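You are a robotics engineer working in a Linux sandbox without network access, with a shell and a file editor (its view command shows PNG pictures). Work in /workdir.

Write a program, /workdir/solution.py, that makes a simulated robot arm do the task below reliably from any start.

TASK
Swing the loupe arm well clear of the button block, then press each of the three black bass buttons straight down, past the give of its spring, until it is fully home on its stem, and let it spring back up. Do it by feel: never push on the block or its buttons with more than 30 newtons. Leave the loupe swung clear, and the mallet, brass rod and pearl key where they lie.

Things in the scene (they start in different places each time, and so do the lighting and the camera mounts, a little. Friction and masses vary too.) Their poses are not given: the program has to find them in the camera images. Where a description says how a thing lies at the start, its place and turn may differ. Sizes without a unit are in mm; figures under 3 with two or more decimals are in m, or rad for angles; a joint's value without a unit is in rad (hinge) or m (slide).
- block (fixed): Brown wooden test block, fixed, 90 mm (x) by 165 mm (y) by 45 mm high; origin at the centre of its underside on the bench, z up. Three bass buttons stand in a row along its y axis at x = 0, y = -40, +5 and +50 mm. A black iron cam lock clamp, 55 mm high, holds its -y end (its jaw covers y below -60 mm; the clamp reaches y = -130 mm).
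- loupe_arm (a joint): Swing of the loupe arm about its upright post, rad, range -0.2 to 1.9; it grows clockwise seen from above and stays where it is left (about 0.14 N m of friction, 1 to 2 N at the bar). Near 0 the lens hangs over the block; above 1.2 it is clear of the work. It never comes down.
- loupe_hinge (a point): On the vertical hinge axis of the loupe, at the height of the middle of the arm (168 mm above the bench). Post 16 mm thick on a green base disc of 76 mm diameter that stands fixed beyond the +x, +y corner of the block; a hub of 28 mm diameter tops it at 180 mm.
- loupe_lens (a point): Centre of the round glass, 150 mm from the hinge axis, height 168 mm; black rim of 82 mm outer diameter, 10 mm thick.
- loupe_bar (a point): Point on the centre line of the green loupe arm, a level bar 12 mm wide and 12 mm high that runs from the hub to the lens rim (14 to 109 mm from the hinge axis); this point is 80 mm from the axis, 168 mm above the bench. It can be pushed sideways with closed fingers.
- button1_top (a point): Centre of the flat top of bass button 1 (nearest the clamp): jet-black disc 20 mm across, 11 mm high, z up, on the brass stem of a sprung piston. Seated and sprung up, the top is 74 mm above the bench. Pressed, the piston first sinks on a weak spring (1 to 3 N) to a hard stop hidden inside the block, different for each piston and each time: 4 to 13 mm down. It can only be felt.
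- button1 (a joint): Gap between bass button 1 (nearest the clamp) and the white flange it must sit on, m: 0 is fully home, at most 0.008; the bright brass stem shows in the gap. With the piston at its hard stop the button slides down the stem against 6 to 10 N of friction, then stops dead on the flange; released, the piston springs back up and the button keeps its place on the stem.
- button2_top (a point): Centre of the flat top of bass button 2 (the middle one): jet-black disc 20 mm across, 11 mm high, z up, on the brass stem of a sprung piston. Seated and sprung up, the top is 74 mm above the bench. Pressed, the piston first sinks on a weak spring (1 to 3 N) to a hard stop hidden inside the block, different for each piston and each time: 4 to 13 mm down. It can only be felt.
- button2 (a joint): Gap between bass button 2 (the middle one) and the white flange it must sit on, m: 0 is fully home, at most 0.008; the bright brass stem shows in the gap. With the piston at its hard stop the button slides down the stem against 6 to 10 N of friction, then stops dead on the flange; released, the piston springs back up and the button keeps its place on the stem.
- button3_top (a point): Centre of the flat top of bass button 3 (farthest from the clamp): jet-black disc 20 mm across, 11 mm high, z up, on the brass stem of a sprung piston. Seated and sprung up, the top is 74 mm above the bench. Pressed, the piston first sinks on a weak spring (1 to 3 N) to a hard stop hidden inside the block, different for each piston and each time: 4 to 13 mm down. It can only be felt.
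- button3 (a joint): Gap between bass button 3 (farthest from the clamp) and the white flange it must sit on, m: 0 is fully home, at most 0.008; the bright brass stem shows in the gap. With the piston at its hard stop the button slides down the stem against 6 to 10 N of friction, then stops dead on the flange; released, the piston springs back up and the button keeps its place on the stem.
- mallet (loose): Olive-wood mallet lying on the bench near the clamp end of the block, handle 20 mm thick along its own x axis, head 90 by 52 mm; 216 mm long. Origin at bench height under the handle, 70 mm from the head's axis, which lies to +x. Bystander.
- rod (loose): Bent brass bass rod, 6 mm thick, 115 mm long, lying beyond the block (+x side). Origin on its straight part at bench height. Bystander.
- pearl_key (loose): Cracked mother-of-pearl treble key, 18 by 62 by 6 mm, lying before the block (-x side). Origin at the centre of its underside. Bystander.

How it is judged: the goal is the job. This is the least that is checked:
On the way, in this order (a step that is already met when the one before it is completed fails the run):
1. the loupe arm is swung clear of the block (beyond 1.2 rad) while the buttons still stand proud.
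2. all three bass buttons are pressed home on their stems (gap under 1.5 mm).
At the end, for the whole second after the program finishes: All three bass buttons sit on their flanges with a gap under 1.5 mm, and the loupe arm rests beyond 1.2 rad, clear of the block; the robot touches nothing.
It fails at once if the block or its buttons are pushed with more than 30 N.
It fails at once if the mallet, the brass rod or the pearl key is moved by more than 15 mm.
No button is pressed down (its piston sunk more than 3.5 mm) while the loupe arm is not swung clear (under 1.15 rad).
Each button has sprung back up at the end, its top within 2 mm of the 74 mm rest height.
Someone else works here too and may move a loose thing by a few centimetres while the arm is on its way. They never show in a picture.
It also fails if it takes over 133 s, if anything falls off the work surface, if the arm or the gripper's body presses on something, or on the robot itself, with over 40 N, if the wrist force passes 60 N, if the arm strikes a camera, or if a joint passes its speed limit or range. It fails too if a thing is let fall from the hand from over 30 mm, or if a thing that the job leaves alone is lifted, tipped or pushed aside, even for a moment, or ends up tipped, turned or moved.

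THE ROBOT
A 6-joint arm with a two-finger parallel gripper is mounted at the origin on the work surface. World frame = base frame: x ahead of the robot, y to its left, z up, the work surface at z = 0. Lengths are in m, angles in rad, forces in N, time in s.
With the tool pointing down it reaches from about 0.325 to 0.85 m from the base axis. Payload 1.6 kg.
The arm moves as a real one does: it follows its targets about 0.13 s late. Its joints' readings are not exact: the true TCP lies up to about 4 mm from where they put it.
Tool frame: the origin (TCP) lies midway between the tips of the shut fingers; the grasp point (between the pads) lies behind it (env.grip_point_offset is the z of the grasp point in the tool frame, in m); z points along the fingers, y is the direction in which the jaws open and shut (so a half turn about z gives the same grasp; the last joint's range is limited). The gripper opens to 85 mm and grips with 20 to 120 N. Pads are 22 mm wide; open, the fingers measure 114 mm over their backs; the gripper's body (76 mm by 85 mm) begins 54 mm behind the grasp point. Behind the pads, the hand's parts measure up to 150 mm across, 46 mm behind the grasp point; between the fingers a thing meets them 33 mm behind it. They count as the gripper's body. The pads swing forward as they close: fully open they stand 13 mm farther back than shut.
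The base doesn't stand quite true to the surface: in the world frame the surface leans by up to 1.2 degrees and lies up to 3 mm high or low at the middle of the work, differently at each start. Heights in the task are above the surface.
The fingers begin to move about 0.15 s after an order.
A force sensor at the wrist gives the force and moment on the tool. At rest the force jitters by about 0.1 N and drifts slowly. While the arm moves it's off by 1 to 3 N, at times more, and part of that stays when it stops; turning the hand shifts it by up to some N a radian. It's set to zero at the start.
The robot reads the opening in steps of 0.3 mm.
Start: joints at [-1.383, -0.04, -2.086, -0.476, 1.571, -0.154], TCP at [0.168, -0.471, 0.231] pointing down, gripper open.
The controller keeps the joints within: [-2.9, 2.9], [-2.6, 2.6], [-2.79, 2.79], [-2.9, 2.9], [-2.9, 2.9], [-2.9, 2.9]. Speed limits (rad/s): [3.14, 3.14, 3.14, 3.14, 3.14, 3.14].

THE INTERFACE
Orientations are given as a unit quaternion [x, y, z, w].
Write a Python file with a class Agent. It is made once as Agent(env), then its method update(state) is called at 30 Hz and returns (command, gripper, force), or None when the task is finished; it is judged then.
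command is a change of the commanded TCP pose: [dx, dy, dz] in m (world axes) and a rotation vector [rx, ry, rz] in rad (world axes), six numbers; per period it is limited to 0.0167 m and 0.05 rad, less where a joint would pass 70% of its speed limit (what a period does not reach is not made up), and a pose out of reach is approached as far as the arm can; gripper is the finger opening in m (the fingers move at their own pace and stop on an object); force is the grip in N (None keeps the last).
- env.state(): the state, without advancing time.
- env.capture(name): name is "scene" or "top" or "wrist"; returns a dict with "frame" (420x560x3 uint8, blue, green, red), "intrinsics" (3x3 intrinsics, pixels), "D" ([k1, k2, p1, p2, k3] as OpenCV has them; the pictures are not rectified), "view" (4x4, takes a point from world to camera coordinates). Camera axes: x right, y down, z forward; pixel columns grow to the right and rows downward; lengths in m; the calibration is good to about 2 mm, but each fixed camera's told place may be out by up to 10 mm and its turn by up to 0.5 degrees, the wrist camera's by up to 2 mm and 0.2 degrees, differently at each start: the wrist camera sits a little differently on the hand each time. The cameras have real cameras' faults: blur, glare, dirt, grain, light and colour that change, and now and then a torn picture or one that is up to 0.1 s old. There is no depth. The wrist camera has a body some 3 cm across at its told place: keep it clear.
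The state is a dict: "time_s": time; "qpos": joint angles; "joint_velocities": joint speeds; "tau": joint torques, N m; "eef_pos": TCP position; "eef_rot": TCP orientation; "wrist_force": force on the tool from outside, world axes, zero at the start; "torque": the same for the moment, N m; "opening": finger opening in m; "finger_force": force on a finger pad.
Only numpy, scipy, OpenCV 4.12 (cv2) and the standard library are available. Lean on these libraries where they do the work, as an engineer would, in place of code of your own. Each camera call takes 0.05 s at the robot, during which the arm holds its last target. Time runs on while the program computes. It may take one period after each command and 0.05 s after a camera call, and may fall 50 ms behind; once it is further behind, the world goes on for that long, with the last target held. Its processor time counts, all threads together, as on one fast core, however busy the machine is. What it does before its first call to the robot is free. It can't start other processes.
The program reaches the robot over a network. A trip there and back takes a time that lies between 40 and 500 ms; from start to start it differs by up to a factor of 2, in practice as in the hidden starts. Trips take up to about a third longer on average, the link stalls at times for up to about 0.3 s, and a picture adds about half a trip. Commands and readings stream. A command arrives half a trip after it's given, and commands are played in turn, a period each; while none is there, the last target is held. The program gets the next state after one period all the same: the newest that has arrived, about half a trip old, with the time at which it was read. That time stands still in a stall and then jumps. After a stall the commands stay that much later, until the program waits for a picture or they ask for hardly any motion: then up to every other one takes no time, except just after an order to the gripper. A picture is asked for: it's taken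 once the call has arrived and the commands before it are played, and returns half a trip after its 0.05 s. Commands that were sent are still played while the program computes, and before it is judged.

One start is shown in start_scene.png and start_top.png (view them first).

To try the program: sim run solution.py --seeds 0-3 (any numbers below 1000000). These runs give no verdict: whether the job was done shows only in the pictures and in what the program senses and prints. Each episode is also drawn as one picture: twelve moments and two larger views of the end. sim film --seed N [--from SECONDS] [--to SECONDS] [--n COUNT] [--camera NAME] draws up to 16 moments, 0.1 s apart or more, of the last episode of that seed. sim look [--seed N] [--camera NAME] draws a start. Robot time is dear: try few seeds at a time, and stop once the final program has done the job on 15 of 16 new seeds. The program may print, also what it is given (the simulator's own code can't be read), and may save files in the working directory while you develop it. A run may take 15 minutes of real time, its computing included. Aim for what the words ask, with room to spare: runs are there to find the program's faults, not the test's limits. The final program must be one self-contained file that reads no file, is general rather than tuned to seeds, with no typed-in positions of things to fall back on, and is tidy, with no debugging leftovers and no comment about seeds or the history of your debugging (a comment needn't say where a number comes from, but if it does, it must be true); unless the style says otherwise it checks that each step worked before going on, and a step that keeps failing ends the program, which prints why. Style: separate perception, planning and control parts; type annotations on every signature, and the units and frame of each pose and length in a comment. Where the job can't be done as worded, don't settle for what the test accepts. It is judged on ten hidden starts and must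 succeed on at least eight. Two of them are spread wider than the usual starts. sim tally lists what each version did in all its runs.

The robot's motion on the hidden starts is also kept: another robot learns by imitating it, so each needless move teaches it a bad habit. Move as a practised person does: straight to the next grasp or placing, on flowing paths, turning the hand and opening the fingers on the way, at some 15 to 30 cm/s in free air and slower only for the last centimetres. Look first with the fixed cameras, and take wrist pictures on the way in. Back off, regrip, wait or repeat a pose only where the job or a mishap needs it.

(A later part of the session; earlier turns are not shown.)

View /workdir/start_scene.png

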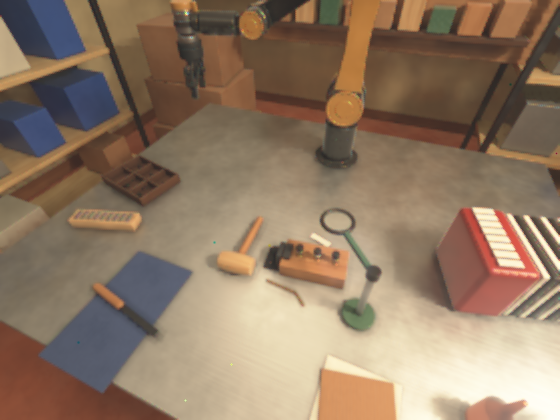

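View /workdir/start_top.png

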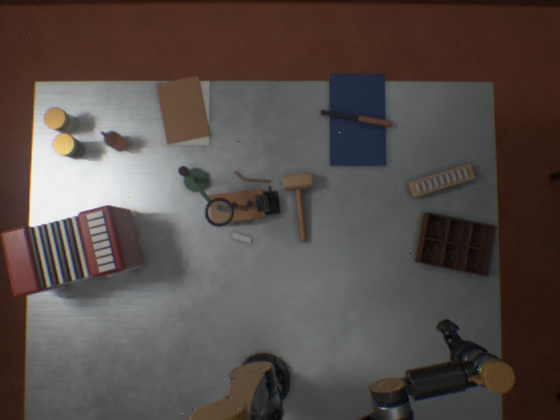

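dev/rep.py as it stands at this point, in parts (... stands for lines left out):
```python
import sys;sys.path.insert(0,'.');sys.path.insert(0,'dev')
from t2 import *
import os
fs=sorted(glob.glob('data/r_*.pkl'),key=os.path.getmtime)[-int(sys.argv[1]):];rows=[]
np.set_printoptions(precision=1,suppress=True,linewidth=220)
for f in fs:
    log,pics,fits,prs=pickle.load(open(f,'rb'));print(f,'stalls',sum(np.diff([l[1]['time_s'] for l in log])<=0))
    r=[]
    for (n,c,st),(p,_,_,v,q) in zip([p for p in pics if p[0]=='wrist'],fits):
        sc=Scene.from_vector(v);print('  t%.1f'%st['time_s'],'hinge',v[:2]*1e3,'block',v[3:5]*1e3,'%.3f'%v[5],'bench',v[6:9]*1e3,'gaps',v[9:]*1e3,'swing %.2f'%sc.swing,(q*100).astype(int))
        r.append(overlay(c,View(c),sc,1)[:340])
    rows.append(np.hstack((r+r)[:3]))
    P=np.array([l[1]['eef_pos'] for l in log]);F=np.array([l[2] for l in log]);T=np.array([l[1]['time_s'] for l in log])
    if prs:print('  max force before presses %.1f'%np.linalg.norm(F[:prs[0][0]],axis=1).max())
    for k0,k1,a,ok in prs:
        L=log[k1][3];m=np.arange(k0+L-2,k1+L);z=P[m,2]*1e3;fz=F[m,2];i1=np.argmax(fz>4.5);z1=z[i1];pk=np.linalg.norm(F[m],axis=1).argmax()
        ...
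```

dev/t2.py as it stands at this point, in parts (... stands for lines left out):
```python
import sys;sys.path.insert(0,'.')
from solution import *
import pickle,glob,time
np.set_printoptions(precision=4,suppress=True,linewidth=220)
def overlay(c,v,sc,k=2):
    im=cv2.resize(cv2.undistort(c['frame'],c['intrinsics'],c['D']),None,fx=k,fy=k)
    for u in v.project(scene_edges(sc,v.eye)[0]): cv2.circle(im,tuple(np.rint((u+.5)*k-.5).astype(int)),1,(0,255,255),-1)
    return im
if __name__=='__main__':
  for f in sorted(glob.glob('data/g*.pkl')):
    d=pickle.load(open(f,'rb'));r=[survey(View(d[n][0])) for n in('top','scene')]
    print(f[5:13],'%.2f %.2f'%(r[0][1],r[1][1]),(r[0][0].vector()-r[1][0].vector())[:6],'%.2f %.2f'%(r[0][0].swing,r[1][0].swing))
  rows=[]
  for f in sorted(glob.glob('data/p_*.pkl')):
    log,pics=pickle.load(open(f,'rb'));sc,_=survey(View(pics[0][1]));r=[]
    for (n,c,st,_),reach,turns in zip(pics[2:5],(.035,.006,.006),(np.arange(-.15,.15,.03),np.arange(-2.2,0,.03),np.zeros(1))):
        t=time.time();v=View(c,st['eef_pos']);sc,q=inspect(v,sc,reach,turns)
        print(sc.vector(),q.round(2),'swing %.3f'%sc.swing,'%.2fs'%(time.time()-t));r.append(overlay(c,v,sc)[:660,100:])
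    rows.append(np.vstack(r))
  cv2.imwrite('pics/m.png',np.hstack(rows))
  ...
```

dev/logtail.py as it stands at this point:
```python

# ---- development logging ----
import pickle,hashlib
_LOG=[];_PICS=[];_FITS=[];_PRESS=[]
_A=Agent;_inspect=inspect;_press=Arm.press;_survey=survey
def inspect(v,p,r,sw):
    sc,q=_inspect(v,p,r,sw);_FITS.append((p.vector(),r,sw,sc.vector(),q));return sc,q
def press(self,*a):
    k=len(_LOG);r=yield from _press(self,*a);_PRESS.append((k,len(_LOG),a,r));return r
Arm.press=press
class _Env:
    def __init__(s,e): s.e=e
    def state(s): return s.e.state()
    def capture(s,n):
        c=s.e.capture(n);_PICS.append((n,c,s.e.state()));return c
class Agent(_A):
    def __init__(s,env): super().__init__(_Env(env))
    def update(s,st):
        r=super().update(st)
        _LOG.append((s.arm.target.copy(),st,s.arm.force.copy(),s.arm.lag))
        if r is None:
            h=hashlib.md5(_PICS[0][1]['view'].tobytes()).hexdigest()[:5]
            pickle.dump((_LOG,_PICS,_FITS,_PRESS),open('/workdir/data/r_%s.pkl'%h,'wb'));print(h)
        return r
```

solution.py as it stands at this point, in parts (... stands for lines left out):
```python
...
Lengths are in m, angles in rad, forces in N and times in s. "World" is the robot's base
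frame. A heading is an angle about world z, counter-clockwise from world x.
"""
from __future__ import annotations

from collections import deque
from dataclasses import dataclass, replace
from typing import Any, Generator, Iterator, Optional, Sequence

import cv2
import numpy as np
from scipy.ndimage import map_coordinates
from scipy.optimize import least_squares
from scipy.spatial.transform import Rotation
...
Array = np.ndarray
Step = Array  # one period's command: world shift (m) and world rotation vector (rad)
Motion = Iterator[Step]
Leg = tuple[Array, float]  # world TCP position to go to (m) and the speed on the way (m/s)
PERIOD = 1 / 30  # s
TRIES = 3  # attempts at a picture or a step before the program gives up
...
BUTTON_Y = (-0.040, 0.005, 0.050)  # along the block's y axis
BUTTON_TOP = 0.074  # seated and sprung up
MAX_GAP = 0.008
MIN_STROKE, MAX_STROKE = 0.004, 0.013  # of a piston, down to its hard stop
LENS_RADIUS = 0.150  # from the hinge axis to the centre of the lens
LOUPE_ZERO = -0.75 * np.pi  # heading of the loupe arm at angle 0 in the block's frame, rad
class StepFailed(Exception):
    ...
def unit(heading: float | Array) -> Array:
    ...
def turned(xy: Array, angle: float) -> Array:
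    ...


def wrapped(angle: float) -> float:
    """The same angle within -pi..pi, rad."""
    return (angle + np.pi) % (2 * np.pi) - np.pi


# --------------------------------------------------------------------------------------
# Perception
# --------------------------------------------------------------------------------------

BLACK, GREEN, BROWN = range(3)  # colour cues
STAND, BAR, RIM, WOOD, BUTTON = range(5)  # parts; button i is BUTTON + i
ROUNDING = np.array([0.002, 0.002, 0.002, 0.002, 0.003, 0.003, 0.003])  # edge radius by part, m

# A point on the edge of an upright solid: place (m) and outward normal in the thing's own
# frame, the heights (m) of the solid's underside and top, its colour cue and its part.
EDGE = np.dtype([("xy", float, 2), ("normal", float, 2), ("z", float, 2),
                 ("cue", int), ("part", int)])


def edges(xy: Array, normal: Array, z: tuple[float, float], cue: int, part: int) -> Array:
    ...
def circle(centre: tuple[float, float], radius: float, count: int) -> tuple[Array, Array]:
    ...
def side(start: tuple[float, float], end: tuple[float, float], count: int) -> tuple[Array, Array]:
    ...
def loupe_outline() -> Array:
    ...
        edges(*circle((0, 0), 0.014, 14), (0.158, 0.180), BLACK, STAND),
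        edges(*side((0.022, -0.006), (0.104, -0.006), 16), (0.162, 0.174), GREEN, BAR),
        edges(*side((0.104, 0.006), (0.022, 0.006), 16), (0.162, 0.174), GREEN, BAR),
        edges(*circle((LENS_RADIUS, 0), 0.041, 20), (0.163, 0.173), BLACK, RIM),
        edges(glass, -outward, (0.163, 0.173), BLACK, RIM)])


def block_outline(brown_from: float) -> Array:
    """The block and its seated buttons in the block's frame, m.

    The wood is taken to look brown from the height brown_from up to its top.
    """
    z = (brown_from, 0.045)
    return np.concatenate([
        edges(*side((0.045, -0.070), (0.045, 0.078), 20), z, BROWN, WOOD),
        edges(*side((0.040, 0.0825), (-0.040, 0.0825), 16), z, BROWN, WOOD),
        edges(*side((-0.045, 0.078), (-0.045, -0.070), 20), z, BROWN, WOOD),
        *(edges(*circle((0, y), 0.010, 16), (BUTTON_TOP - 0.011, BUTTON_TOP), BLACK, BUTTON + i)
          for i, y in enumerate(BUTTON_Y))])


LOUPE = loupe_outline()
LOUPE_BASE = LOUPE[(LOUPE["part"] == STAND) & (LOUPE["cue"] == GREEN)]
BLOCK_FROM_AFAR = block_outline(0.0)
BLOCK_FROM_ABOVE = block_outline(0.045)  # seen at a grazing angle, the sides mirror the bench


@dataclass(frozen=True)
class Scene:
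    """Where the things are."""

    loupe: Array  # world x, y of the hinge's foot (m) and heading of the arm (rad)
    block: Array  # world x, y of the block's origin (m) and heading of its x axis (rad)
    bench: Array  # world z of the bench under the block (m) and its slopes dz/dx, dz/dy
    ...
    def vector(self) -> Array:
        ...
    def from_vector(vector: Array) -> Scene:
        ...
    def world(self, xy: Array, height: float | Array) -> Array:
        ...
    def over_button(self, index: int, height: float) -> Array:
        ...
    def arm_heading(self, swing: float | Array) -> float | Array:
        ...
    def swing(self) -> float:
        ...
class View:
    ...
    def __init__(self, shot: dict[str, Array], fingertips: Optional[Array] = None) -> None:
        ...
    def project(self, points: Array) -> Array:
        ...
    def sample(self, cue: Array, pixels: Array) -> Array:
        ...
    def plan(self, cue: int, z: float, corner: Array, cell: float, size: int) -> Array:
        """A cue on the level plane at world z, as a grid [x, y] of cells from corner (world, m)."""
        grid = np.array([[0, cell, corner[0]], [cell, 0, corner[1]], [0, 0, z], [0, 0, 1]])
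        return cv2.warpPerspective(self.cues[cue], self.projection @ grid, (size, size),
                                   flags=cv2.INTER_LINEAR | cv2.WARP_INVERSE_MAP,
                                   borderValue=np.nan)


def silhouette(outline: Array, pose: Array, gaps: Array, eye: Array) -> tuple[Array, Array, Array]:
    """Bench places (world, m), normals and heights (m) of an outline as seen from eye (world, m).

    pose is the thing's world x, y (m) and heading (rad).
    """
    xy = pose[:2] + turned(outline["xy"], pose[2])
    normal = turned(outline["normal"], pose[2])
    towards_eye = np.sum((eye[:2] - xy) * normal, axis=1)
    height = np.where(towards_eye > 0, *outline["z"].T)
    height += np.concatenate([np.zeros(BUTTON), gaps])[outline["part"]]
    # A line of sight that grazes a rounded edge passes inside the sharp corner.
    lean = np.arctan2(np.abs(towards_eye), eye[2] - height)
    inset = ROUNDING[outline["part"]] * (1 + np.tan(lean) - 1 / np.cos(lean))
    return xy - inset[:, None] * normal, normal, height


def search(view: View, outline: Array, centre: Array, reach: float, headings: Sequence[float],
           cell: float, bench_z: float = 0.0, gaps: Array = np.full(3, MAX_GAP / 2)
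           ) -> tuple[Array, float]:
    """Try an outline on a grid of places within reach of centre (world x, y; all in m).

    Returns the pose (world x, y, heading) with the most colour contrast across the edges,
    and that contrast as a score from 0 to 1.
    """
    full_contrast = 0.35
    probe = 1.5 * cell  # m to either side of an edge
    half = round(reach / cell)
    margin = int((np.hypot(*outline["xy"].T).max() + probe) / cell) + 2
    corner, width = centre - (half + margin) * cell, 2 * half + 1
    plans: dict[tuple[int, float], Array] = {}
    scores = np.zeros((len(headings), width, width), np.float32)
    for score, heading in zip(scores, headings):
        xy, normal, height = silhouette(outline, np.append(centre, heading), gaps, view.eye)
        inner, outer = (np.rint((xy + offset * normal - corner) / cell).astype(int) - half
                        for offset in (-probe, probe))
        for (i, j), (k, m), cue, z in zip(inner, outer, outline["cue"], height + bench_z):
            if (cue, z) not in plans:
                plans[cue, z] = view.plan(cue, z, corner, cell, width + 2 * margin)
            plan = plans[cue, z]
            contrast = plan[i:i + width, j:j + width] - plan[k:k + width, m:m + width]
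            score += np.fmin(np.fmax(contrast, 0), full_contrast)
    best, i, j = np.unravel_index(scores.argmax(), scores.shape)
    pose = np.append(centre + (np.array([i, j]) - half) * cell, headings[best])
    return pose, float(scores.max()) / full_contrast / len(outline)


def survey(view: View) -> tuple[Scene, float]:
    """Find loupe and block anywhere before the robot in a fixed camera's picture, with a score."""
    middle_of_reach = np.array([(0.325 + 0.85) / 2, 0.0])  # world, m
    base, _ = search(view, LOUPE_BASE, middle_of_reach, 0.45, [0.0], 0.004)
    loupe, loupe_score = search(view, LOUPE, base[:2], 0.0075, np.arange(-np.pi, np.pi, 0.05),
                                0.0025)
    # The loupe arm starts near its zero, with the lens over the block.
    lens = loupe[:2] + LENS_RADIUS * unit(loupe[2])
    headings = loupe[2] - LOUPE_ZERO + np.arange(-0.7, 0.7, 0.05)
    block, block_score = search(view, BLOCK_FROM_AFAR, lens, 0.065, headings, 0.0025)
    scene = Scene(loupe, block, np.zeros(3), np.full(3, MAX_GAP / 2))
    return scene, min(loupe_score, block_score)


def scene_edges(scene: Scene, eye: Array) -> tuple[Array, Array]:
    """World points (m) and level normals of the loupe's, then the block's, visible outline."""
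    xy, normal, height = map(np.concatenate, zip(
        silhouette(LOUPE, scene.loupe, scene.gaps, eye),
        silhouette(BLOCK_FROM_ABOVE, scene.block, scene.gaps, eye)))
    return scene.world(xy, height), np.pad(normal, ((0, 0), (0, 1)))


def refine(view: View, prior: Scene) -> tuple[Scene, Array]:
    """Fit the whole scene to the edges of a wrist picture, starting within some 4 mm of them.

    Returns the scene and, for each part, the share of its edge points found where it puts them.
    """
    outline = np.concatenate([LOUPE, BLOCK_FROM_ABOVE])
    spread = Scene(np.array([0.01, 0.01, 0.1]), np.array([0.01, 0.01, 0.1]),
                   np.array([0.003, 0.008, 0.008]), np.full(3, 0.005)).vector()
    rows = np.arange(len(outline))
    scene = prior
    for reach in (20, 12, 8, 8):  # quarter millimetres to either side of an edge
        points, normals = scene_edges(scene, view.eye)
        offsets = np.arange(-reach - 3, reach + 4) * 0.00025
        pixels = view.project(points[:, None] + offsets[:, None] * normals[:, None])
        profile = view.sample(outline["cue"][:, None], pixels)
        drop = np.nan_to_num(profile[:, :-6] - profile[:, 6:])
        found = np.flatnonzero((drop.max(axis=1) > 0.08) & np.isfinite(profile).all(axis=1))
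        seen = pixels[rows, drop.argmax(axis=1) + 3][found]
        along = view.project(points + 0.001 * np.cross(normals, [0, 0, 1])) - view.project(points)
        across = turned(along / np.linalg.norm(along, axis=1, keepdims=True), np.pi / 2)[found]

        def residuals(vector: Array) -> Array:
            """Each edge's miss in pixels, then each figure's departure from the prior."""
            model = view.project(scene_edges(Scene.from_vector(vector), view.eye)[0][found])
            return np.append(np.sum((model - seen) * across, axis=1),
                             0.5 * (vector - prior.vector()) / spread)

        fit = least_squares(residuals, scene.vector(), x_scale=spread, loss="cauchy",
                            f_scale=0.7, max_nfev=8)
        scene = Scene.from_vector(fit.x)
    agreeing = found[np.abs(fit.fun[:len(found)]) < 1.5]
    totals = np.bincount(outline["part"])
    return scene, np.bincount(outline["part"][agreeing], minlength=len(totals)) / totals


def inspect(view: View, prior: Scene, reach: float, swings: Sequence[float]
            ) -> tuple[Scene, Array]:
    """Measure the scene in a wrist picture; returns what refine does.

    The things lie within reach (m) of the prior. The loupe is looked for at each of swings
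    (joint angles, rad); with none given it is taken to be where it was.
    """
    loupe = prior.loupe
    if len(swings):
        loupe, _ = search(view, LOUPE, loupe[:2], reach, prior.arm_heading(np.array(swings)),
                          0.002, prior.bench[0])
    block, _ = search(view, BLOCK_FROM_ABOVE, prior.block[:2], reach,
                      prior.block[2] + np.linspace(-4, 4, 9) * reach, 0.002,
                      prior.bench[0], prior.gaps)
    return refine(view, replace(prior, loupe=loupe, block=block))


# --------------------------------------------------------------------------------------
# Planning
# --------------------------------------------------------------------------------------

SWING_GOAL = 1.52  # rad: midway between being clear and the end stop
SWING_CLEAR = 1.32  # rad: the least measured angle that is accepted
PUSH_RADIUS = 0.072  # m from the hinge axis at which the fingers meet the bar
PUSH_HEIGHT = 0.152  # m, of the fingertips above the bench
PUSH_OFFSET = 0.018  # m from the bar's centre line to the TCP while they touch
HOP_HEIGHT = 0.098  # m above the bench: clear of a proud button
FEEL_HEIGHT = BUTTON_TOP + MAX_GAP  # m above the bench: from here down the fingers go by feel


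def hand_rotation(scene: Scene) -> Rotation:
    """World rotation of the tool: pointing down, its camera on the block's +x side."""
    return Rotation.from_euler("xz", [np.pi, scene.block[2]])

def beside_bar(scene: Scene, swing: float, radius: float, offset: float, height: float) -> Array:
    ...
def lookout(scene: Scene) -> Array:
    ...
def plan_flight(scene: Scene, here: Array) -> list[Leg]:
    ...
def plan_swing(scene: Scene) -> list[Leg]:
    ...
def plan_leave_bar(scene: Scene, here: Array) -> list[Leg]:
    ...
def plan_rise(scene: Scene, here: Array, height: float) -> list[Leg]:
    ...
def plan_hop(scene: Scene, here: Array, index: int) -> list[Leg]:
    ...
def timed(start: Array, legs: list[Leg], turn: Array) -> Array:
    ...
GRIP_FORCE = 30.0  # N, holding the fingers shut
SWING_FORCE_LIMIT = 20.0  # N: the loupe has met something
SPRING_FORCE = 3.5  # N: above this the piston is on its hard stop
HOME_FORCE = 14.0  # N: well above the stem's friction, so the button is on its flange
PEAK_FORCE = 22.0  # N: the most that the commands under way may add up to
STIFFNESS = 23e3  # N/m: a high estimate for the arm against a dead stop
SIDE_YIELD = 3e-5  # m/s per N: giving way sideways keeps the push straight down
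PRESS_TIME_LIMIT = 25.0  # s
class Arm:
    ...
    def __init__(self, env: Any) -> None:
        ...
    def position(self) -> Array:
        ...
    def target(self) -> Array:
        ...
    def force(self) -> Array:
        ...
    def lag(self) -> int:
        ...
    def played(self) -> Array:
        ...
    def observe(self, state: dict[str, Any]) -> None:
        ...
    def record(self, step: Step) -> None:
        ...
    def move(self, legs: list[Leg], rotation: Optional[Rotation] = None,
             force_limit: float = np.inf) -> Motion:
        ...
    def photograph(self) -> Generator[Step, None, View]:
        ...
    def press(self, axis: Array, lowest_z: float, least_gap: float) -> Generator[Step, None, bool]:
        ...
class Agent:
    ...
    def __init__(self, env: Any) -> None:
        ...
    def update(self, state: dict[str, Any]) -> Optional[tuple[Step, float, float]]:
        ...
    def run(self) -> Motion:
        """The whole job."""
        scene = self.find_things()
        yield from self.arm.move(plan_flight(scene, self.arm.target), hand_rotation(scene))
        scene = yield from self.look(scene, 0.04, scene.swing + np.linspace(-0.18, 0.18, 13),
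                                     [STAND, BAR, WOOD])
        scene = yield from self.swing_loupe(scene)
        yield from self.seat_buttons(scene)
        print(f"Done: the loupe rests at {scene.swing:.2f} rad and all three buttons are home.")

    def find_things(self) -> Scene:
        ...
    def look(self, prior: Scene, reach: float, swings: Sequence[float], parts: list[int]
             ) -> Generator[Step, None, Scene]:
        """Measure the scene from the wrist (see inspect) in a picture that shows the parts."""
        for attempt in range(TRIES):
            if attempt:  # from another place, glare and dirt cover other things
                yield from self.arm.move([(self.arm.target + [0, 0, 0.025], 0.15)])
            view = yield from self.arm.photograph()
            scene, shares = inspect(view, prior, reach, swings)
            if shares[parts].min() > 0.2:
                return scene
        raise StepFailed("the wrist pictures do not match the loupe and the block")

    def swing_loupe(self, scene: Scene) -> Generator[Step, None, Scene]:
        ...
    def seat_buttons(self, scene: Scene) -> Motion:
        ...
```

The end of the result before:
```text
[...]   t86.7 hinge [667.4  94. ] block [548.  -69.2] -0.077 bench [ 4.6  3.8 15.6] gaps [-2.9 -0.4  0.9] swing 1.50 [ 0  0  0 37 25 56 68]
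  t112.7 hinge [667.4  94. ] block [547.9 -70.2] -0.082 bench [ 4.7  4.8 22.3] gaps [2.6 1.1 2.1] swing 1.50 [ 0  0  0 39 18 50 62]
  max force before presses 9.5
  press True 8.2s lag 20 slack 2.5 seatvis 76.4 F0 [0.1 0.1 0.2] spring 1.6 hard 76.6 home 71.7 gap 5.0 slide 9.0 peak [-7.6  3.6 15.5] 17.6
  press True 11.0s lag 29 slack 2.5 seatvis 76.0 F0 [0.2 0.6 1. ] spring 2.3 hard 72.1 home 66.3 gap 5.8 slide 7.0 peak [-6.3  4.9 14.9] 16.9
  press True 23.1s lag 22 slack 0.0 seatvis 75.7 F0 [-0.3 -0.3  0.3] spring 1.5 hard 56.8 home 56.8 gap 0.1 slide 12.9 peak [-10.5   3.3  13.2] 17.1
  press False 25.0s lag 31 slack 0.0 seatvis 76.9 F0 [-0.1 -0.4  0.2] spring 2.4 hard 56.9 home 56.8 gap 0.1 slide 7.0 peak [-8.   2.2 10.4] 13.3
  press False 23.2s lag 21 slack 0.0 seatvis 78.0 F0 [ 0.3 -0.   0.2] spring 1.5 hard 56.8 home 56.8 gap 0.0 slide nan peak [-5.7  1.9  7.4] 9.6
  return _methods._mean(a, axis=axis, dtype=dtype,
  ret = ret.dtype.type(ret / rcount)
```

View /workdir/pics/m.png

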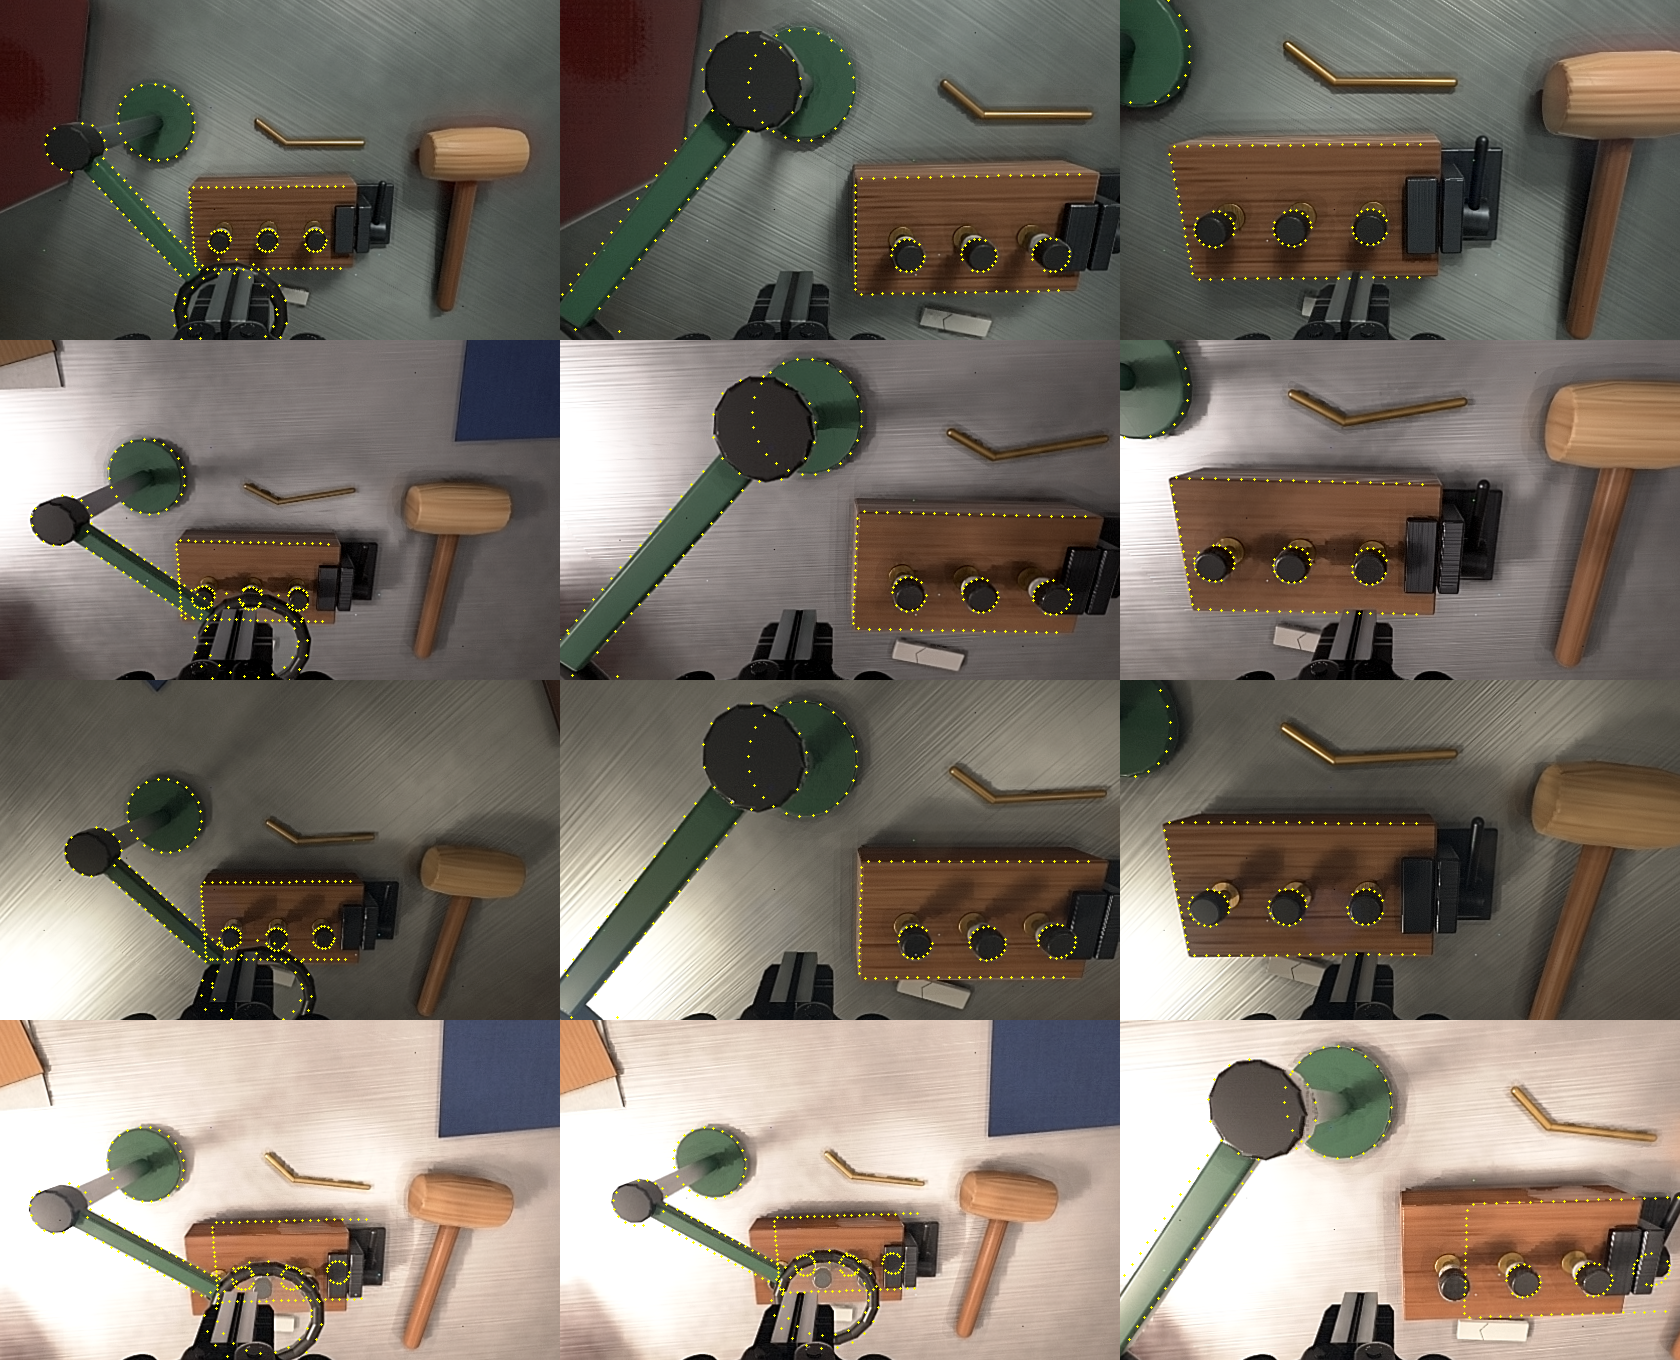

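```bash
cd /workdir; python3 - <<'E'
s=open('solution.py').read()
def rep(a,b):
    global s
    assert s.count(a)==1,a
    s=s.replace(a,b)
def between(a,b,new):
    global s
    i=s.index(a);j=s.index(b,i);s=s[:i]+new+s[j:]
between("STAND, BAR, RIM, WOOD","# A point on the edge",'''STAND, BAR, RIM, SIDES, ENDS, BUTTON = range(6)  # parts; button i is BUTTON + i
ROUNDING = np.array([0.002] * BUTTON + [0.003] * 3)  # radius of each part's edges, m
FULL_CONTRAST = 0.35  # a step in a cue that counts as a sure edge

''')
between("def block_outline","@dataclass",'''def block_outline() -> Array:
    """The block, the clamp's jaw and the seated buttons in the block's frame, m."""
    wood, jaw, cap = (0, 0.045), (0.045, 0.055), (BUTTON_TOP - 0.011, BUTTON_TOP)
    return np.concatenate([
        edges(*side((0.045, -0.078), (0.045, 0.078), 20), wood, BROWN, SIDES),
        edges(*side((-0.045, 0.078), (-0.045, -0.078), 20), wood, BROWN, SIDES),
        edges(*side((0.040, 0.0825), (-0.040, 0.0825), 20), wood, BROWN, ENDS),
        edges(*side((0.032, -0.0825), (0.041, -0.0825), 4), wood, BROWN, ENDS),
        edges(*side((-0.041, -0.0825), (-0.032, -0.0825), 4), wood, BROWN, ENDS),
        edges(*side((0.020, -0.060), (-0.020, -0.060), 10), jaw, BLACK, ENDS),
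        *(edges(*circle((0, y), 0.010, 16), cap, BLACK, BUTTON + i)
          for i, y in enumerate(BUTTON_Y))])


LOUPE, BLOCK = loupe_outline(), block_outline()
LOUPE_BASE = LOUPE[(LOUPE["part"] == STAND) & (LOUPE["cue"] == GREEN)]
ALL_EDGES = np.concatenate([LOUPE, BLOCK])


''')
between("def silhouette","def search",'''def placed(outline: Array, pose: Array, gaps: Array, eye: Array) -> tuple[Array, Array, Array]:
    """Bench places (world, m), normals and heights (m) of an outline as seen from eye (world, m).

    pose is the thing's world x, y (m) and heading (rad). The heights come in two rows, the top
    face's and the silhouette's: they differ where a side wall is in view, and a wall may show
    its own colour or mirror the bench.
    """
    xy = pose[:2] + turned(outline["xy"], pose[2])
    normal = turned(outline["normal"], pose[2])
    towards_eye = np.sum((eye[:2] - xy) * normal, axis=1)
    bottom, top = outline["z"].T + np.append(np.zeros(BUTTON), gaps)[outline["part"]]
    # A line of sight that grazes a rounded edge passes inside the sharp corner.
    lean = np.arctan2(np.abs(towards_eye), eye[2] - top)
    inset = ROUNDING[outline["part"]] * (1 + np.tan(lean) - 1 / np.cos(lean))
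    heights = np.stack([top, np.where(towards_eye > 0, bottom, top)])
    return xy - inset[:, None] * normal, normal, heights


def sureness(contrast: Array) -> Array:
    """From 0 to 1, how surely cue steps are edges; an unseen one counts as none."""
    return np.fmin(np.fmax(contrast / FULL_CONTRAST, 0), 1)


''')
between("    full_contrast = 0.35","def survey",'''    probe = 1.5 * cell  # m to either side of an edge
    half = round(reach / cell)
    margin = int((np.hypot(*outline["xy"].T).max() + probe) / cell) + 2
    corner, width = centre - (half + margin) * cell, 2 * half + 1
    plan = cache(lambda cue, z: view.plan(cue, bench_z + z, corner, cell, width + 2 * margin))
    scores = np.zeros((len(headings), width, width), np.float32)
    for score, heading in zip(scores, headings):
        xy, normal, heights = placed(outline, np.append(centre, heading), gaps, view.eye)
        inner, outer = (np.rint((xy + offset * normal - corner) / cell).astype(int) - half
                        for offset in (-probe, probe))
        for (i, j), (k, m), cue, z_inner, z_outer in zip(inner, outer, outline["cue"], *heights):
            score += sureness(plan(cue, z_inner)[i:i + width, j:j + width]
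                              - plan(cue, z_outer)[k:k + width, m:m + width])
    best, i, j = np.unravel_index(scores.argmax(), scores.shape)
    pose = np.append(centre + (np.array([i, j]) - half) * cell, headings[best])
    return pose, float(scores.max()) / len(outline)


''')
rep("BLOCK_FROM_AFAR","BLOCK")
rep("from typing","from functools import cache\nfrom typing")
between("def scene_edges","# ----------------------------------------------------------------------------------",'''def scene_edges(scene: Scene, eye: Array) -> tuple[Array, Array]:
    """World points (m) of ALL_EDGES in the two rows of placed, and their level normals."""
    loupe = placed(LOUPE, scene.loupe, scene.gaps, eye)
    block = placed(BLOCK, scene.block, scene.gaps, eye)
    xy, normal, heights = (np.concatenate(pair, axis=axis)
                           for *pair, axis in zip(loupe, block, (0, 0, 1)))
    return scene.world(xy, heights), np.pad(normal, ((0, 0), (0, 1)))


def find_edges(view: View, scene: Scene, reach: float) -> tuple[Array, Array, Array]:
    """The strongest colour step within reach (m) across each of scene_edges.

    Returns where there is one, and for those its pixel and the edge's normal in the picture.
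    """
    spacing, span = 0.00025, 6  # m between samples; samples over which a step is taken
    points, normals = scene_edges(scene, view.eye)
    count = round(reach / spacing) + span // 2
    offsets = np.arange(-count, count + 1) * spacing
    pixels = view.project(points[:, :, None] + offsets[:, None] * normals[:, None])
    profile = view.sample(ALL_EDGES["cue"][:, None], pixels)
    drop = profile[..., :-span] - profile[..., span:]
    found = drop.max(axis=-1) > MIN_DROP
    seen = pixels[found][np.arange(found.sum()), drop[found].argmax(axis=1) + span // 2]
    along = view.project(points + spacing * np.cross(normals, [0, 0, 1])) - view.project(points)
    across = turned(along[found], np.pi / 2)
    return found, seen, across / np.linalg.norm(across, axis=1, keepdims=True)


def refine(view: View, prior: Scene) -> Scene:
    """Fit the whole scene to the edges of a wrist picture, starting within some 4 mm of them."""
    spread = Scene(np.array([0.01, 0.01, 0.1]), np.array([0.01, 0.01, 0.1]),
                   np.array([0.003, 0.008, 0.008]), np.full(3, 0.005)).vector()

    def misses(vector: Array, found: Array, seen: Array, across: Array) -> Array:
        """Each edge's miss in pixels, then each figure's departure from the prior."""
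        model = view.project(scene_edges(Scene.from_vector(vector), view.eye)[0][found])
        return np.append(np.sum((model - seen) * across, axis=1),
                         0.5 * (vector - prior.vector()) / spread)

    scene = prior
    for reach in (0.005, 0.003, 0.002, 0.002):
        fit = least_squares(misses, scene.vector(), args=find_edges(view, scene, reach),
                            x_scale=spread, loss="cauchy", f_scale=0.7, max_nfev=8)
        scene = Scene.from_vector(fit.x)
    return scene


def matches(view: View, scene: Scene) -> Array:
    """For each part, the share of its outline that the picture shows where the scene has it."""
    (top, silhouette), normals = scene_edges(scene, view.eye)
    inner, outer = (view.sample(ALL_EDGES["cue"], view.project(points))
                    for points in (top - 0.002 * normals, silhouette + 0.002 * normals))
    return np.bincount(ALL_EDGES["part"], sureness(inner - outer)) / np.bincount(ALL_EDGES["part"])


def inspect(view: View, prior: Scene, reach: float, swings: Sequence[float]) -> Scene:
    """Measure the scene in a wrist picture; the things lie within reach (m) of the prior.

    The loupe is looked for at each of swings (joint angles, rad); with none given it is taken
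    to be where it was.
    """
    loupe = prior.loupe
    if len(swings):
        loupe, _ = search(view, LOUPE, loupe[:2], reach, prior.arm_heading(np.array(swings)),
                          0.002, prior.bench[0])
    headings = prior.block[2] + np.linspace(-3, 3, 11) * reach
    block, _ = search(view, BLOCK, prior.block[:2], reach, headings, 0.002, prior.bench[0],
                      prior.gaps)
    return refine(view, replace(prior, loupe=loupe, block=block))


''')
rep("FULL_CONTRAST = 0.35","MIN_DROP = 0.08\nFULL_CONTRAST = 0.35")
rep('''            scene, shares = inspect(view, prior, reach, swings)
            if shares[parts].min() > 0.2:''','''            scene = inspect(view, prior, reach, swings)
            if matches(view, scene)[parts].min() > 0.3:''')
s=s.replace("WOOD","SIDES, ENDS").replace("self.look(scene, 0.04,","self.look(scene, 0.06,")
open('solution.py','w').write(s)
E
sed -i 's|sc,q=_inspect(v,p,r,sw);_FITS.append((p.vector(),r,sw,sc.vector(),q));return sc,q|sc=_inspect(v,p,r,sw);_FITS.append((p.vector(),r,sw,sc.vector(),matches(v,sc)));return sc|' dev/logtail.py
sed -i 's|scene_edges(sc,v.eye)\[0\])|scene_edges(sc,v.eye)[0].reshape(-1,3))|' dev/t2.py
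cat > dev/replay.py <<'E'
import sys;sys.path.insert(0,'.');sys.path.insert(0,'dev')
from t2 import *
import solution as S
np.set_printoptions(precision=1,suppress=True,linewidth=220)
def load():
    out=[]
    for f in sorted(glob.glob('data/[pr]_*.pkl')):
        d=pickle.load(open(f,'rb'));pics=d[1];w=[p for p in pics if p[0]=='wrist'];felt=None
        if len(d)==4:
            log,_,fits,prs=d;P=np.array([l[1]['eef_pos'] for l in log]);F=np.array([l[2] for l in log]);felt=[]
            for k0,k1,a,ok in prs[:3]:
                L=min(log[k1][3],22);m=np.arange(k0+L-2,k1+L);z=P[m,2]*1e3;felt.append(z[np.argmax(F[m,2]>4.5)]-z.min())
            felt=felt[::-1]
            if '86daf' in f: w=[w[0],w[2],w[3]];felt=None
        elif '1affc' in f: felt=[5.5]*3
        else: felt=[6.2,6.8,4.5]
        if len(w)==3: out.append((f,pics[:2],w,felt))
    return out
def run(data,verbose=True,mod=lambda c:c):
    rows=[];e2=[];e3=[];dxy=[];Q=[]
    for f,fx,w,felt in data:
        r=[survey(View(p[1])) for p in fx];sc=max(r,key=lambda a:a[1])[0];row=[];scs=[]
        if verbose:print(f,'survey %.2f %.2f'%(r[0][1],r[1][1]),sc.block[:2]*1e3,'felt',np.array(felt))
        for i,p in enumerate(w):
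            c=mod(p[1]);t=time.time();v=View(c,p[2]['eef_pos'])
            sc=inspect(v,replace(sc,gaps=np.zeros(3)) if i==2 else sc,[.06,.012,.012][i],[sc.swing+np.linspace(-.18,.18,13),np.arange(-.2,1.95,.03),[]][i]);q=matches(v,sc);x=sc.vector();scs.append(sc);Q.append(q)
            if verbose:print('   hinge',x[:2]*1e3,'block',x[3:5]*1e3,'%.3f'%x[5],'bench',x[6:9]*1e3,'gaps',x[9:]*1e3,'swing %.2f'%sc.swing,(q*100).astype(int),'%.2fs'%(time.time()-t))
            row.append(overlay(c,v,sc,1)[:330])
        rows.append(np.hstack(row))
        if felt is not None: e2.append(scs[1].gaps*1e3-felt);e3.append(scs[2].gaps*1e3)
        dxy+=[(scs[1].over_button(i,.074)-scs[2].over_button(i,.074))*1e3 for i in range(3)]
    print('W2 gap err',np.mean(e2,0),np.std(e2,0),np.max(e2).round(1),'W3',np.mean(e3,0),np.std(e3,0),np.abs(e3).max().round(1),'W2-W3',np.mean(dxy,0),np.std(dxy,0),np.abs(dxy).max(0))
    print('min match',(np.array(Q).reshape(-1,3,8).min(0)*100).astype(int).tolist())
    return rows
if __name__=='__main__':
    data=load();rows=run(data);cv2.imwrite('pics/m.png',np.vstack(rows[:6]))
    for m in(.15,.25): S.MIN_DROP=m;run(data,False)
    for f in sorted(glob.glob('data/g*.pkl')):
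        d=pickle.load(open(f,'rb'));r=[survey(View(d[n][0])) for n in('top','scene')]
        print(f[5:13],'%.2f %.2f'%(r[0][1],r[1][1]),(r[0][0].vector()-r[1][0].vector())[:6]*1e3,'%.2f %.2f'%(r[0][0].swing,r[1][0].swing))
E
python3 dev/replay.py
```

View /workdir/pics/m.png

```text
data/p_1affc.pkl survey 0.71 0.72 [507.7 -82.6] felt [5.5 5.5 5.5]
   hinge [656.9  -5.8] block [515.  -78.4] -0.367 bench [  0.5 -10.8  -7. ] gaps [4.5 5.1 5.9] swing 0.16 [ 94  90  17  77  88 100 100 100] 0.17s
   hinge [656.3  -6.2] block [514.4 -79.3] -0.361 bench [  0.3 -13.6  -6.6] gaps [5.6 5.3 5.6] swing 1.90 [ 80  63   0  97  89  73 100 100] 0.18s
   hinge [659.9  -6.2] block [515.1 -78.1] -0.363 bench [  0.7 -14.6  -0.8] gaps [0.2 1.  1.1] swing 2.10 [ 28   0   0  80  82 100  98 100] 0.09s
data/p_86758.pkl survey 0.48 0.74 [460.8  -9.6] felt [6.2 6.8 4.5]
   hinge [553.9 112.6] block [456.8  -7.3] 0.023 bench [-1.9 -1.9  6.5] gaps [5.6 5.6 3.7] swing 0.12 [ 93  90  17  75  83  86 100 100] 0.14s
   hinge [553.3 111.8] block [457.2  -7.3] 0.025 bench [-0.4 -6.7  8.4] gaps [6.8 6.8 4.9] swing 1.92 [ 77  84   0  97  86  65 100 100] 0.18s
   hinge [556.2 111.3] block [458.2  -7.8] 0.023 bench [ 0.5 -0.6  7.6] gaps [-0.1 -0.5 -0.4] swing 1.90 [ 26   0   0  82  97 100  95 100] 0.10s
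data/r_0f99f.pkl survey 0.63 0.77 [435.6 163.7] felt [7.  6.2 5.5]
   hinge [452.3 319.1] block [422.7 165.4] 0.524 bench [  2.1 -18.3   0.4] gaps [4.8 4.4 3.9] swing 0.15 [ 90 100  14  75  87 100 100 100] 0.12s
   hinge [451.2 319.8] block [422.4 163.2] 0.533 bench [ -1.1 -22.1  -6. ] gaps [7.1 5.6 4.3] swing 1.53 [ 53  97   0 100  89  62 100  99] 0.16s
   hinge [454.3 321.1] block [423.8 165.2] 0.528 bench [  2.8 -11.   -4.1] gaps [-2.7 -1.5 -0.9] swing 1.49 [ 23   0   0  82 100 100 100 100] 0.09s
data/r_86daf.pkl survey 0.44 0.72 [543.7 -30. ] felt None
   hinge [667.1  93.2] block [549.4 -23.8] -0.063 bench [ 2.2 -0.6  5.7] gaps [ 3.8 -4.8 -2. ] swing -0.21 [91 93 33 62 70 69  0  0] 0.14s
   hinge [667.4  93.8] block [549.6 -24.7] -0.060 bench [ 2.9 -0.1 13.1] gaps [5.5 4.5 6.1] swing 1.52 [ 84  54   0  96  89  74 100 100] 0.16s
   hinge [667.4  93.8] block [549.9 -24.1] -0.063 bench [ 2.4 -5.  10.3] gaps [0.9 1.6 3.6] swing 1.52 [ 0  0  0 76 40 94 82 56] 0.09s
data/r_ba9b3.pkl survey 0.79 0.71 [ 433.2 -148. ] felt [4.8 6.9 5.3]
   hinge [ 581.5 -129.8] block [ 421.5 -149.1] -0.749 bench [-2.1 -0.4 11.5] gaps [4.4 7.9 1.4] swing 0.01 [ 93  70  14  67  79 100  68  62] 0.12s
   hinge [ 582.1 -129.2] block [ 419.7 -148.1] -0.735 bench [-3.7  1.3 11.4] gaps [4.7 6.7 4.7] swing 1.53 [ 78  62   0  97  89  67 100 100] 0.16s
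   hinge [ 582.1 -130. ] block [ 420.8 -147.6] -0.737 bench [-3.2 -1.1 21.8] gaps [ 0.2  0.2 -0.3] swing 1.46 [ 17   0   0  75  65 100 100  79] 0.10s
data/r_d8eca.pkl survey 0.73 0.68 [538.5 -11.7] felt [6.7 5.7 5.3]
   hinge [645.1 106.5] block [536.4  -5.3] -0.059 bench [-2.1 20.5 -4.4] gaps [ 6.2 -4.3  7.1] swing -0.15 [94 96 26 64 70 75 53 44] 0.12s
   hinge [645.5 106.3] block [537.6  -5.5] -0.059 bench [-0.5 18.3  4.1] gaps [ 7.  -3.6  5.1] swing 1.54 [ 78  96   0 100  87  68  70 100] 0.16s
   hinge [647.  103.2] block [538.   -5.4] -0.064 bench [-0.2 15.4  4.8] gaps [-0.8  0.1  0.8] swing 1.34 [21  0  0 81 97 92 87 99] 0.07s
W2 gap err [ 0.2 -2.  -0.3] [0.2 3.7 0.6] 0.6 W3 [-0.6 -0.2  0.1] [1.1 0.8 0.7] 2.7 W2-W3 [-0.8 -0.5 -0.9] [0.3 0.8 1.4] [1.5 2.  4.1]
min match [[90, 70, 14, 62, 70, 69, 0, 0], [53, 54, 0, 96, 86, 62, 70, 99], [0, 0, 0, 75, 40, 92, 82, 56]]
W2 gap err [ 0.2 -0.2 -0.3] [0.3 0.3 0.7] 0.8 W3 [-0.5 -0.1  0.1] [0.8 0.6 0.8] 2.0 W2-W3 [-0.8 -0.6 -1. ] [0.4 0.8 1.3] [1.5 2.1 3.6]
min match [[90, 70, 14, 61, 71, 70, 0, 0], [52, 62, 0, 96, 84, 62, 100, 72], [0, 0, 0, 73, 36, 92, 81, 56]]
W2 gap err [ 0.2 -0.4 -1.2] [0.6 1.6 2.2] 0.8 W3 [-1.1 -0.6 -0.1] [1.3 1.2 0.9] 2.9 W2-W3 [-1.  -0.5 -1.2] [0.9 0.6 1.2] [4.1 1.6 4. ]
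min match [[91, 71, 12, 52, 64, 75, 0, 0], [48, 54, 0, 88, 82, 62, 100, 100], [0, 0, 0, 74, 41, 93, 83, 56]]
g0_895.p 0.73 0.68 [ -8.  -10.5   0.  -10.5 -10.5 100. ] -0.15 -0.25
g1_891.p 0.63 0.80 [-17.5  15.    0.  -17.5  17.5   0. ] 0.10 0.10
g2_894.p 0.75 0.71 [  1.5 -12.    0.   -3.5 -14.5   0. ] 0.00 0.00
g3_893.p 0.45 0.70 [17.   7.5  0.  14.5  7.5  0. ] -0.20 -0.20
gx_118c5 0.67 0.77 [-6.  -3.   0.  -6.  -0.5 50. ] 0.15 0.10
gx_1affc 0.68 0.72 [-2.   2.5  0.   0.5  5.   0. ] 0.15 0.15
gx_1dfa3 0.73 0.87 [-13.5  -1.5  50.  -13.3  -4.4  -0. ] 0.20 0.25
gx_270b3 0.53 0.30 [ -8.   -2.5 -50.   -9.3   4.  -50. ] 0.20 0.20
gx_2c315 0.71 0.81 [-16.5   5.5   0.  -19.    8.   50. ] -0.15 -0.20
gx_47ff9 0.74 0.64 [ 1.5 -4.5  0.   4.  -7.   0. ] -0.10 -0.10
gx_4fe62 0.76 0.52 [ -5.5  -2.5   0.   -8.    0.  -50. ] -0.15 -0.10
gx_5fed3 0.74 0.81 [ -7.   -3.   50.   -5.7  -7.  -50. ] -0.20 -0.10
gx_86758 0.48 0.78 [-5.5  1.5  0.  -8.   6.5 50. ] 0.10 0.05
gx_893fb 0.54 0.82 [-12.    4.    0.  -12.    1.5   0. ] 0.25 0.25
gx_8fe0a 0.59 0.70 [ -0.5  -1.5 -50.   -9.8   1.7   0. ] 0.00 -0.05
gx_977f9 0.58 0.69 [ 9.  -1.5  0.   6.5 -1.5 50. ] -0.10 -0.15
gx_9f088 0.65 0.84 [ 8.  4.  0.  8.  4. 50.] -0.15 -0.20
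gx_a9068 0.46 0.54 [-4.   4.   0.  -6.5  4.  50. ] -0.05 -0.10
gx_b57f5 0.60 0.46 [-16.  -15.    0.  -18.5 -17.5   0. ] 0.20 0.20
gx_d9575 0.45 0.82 [ 10.    3.5   0.   10.    6.  -50. ] -0.05 0.00
```

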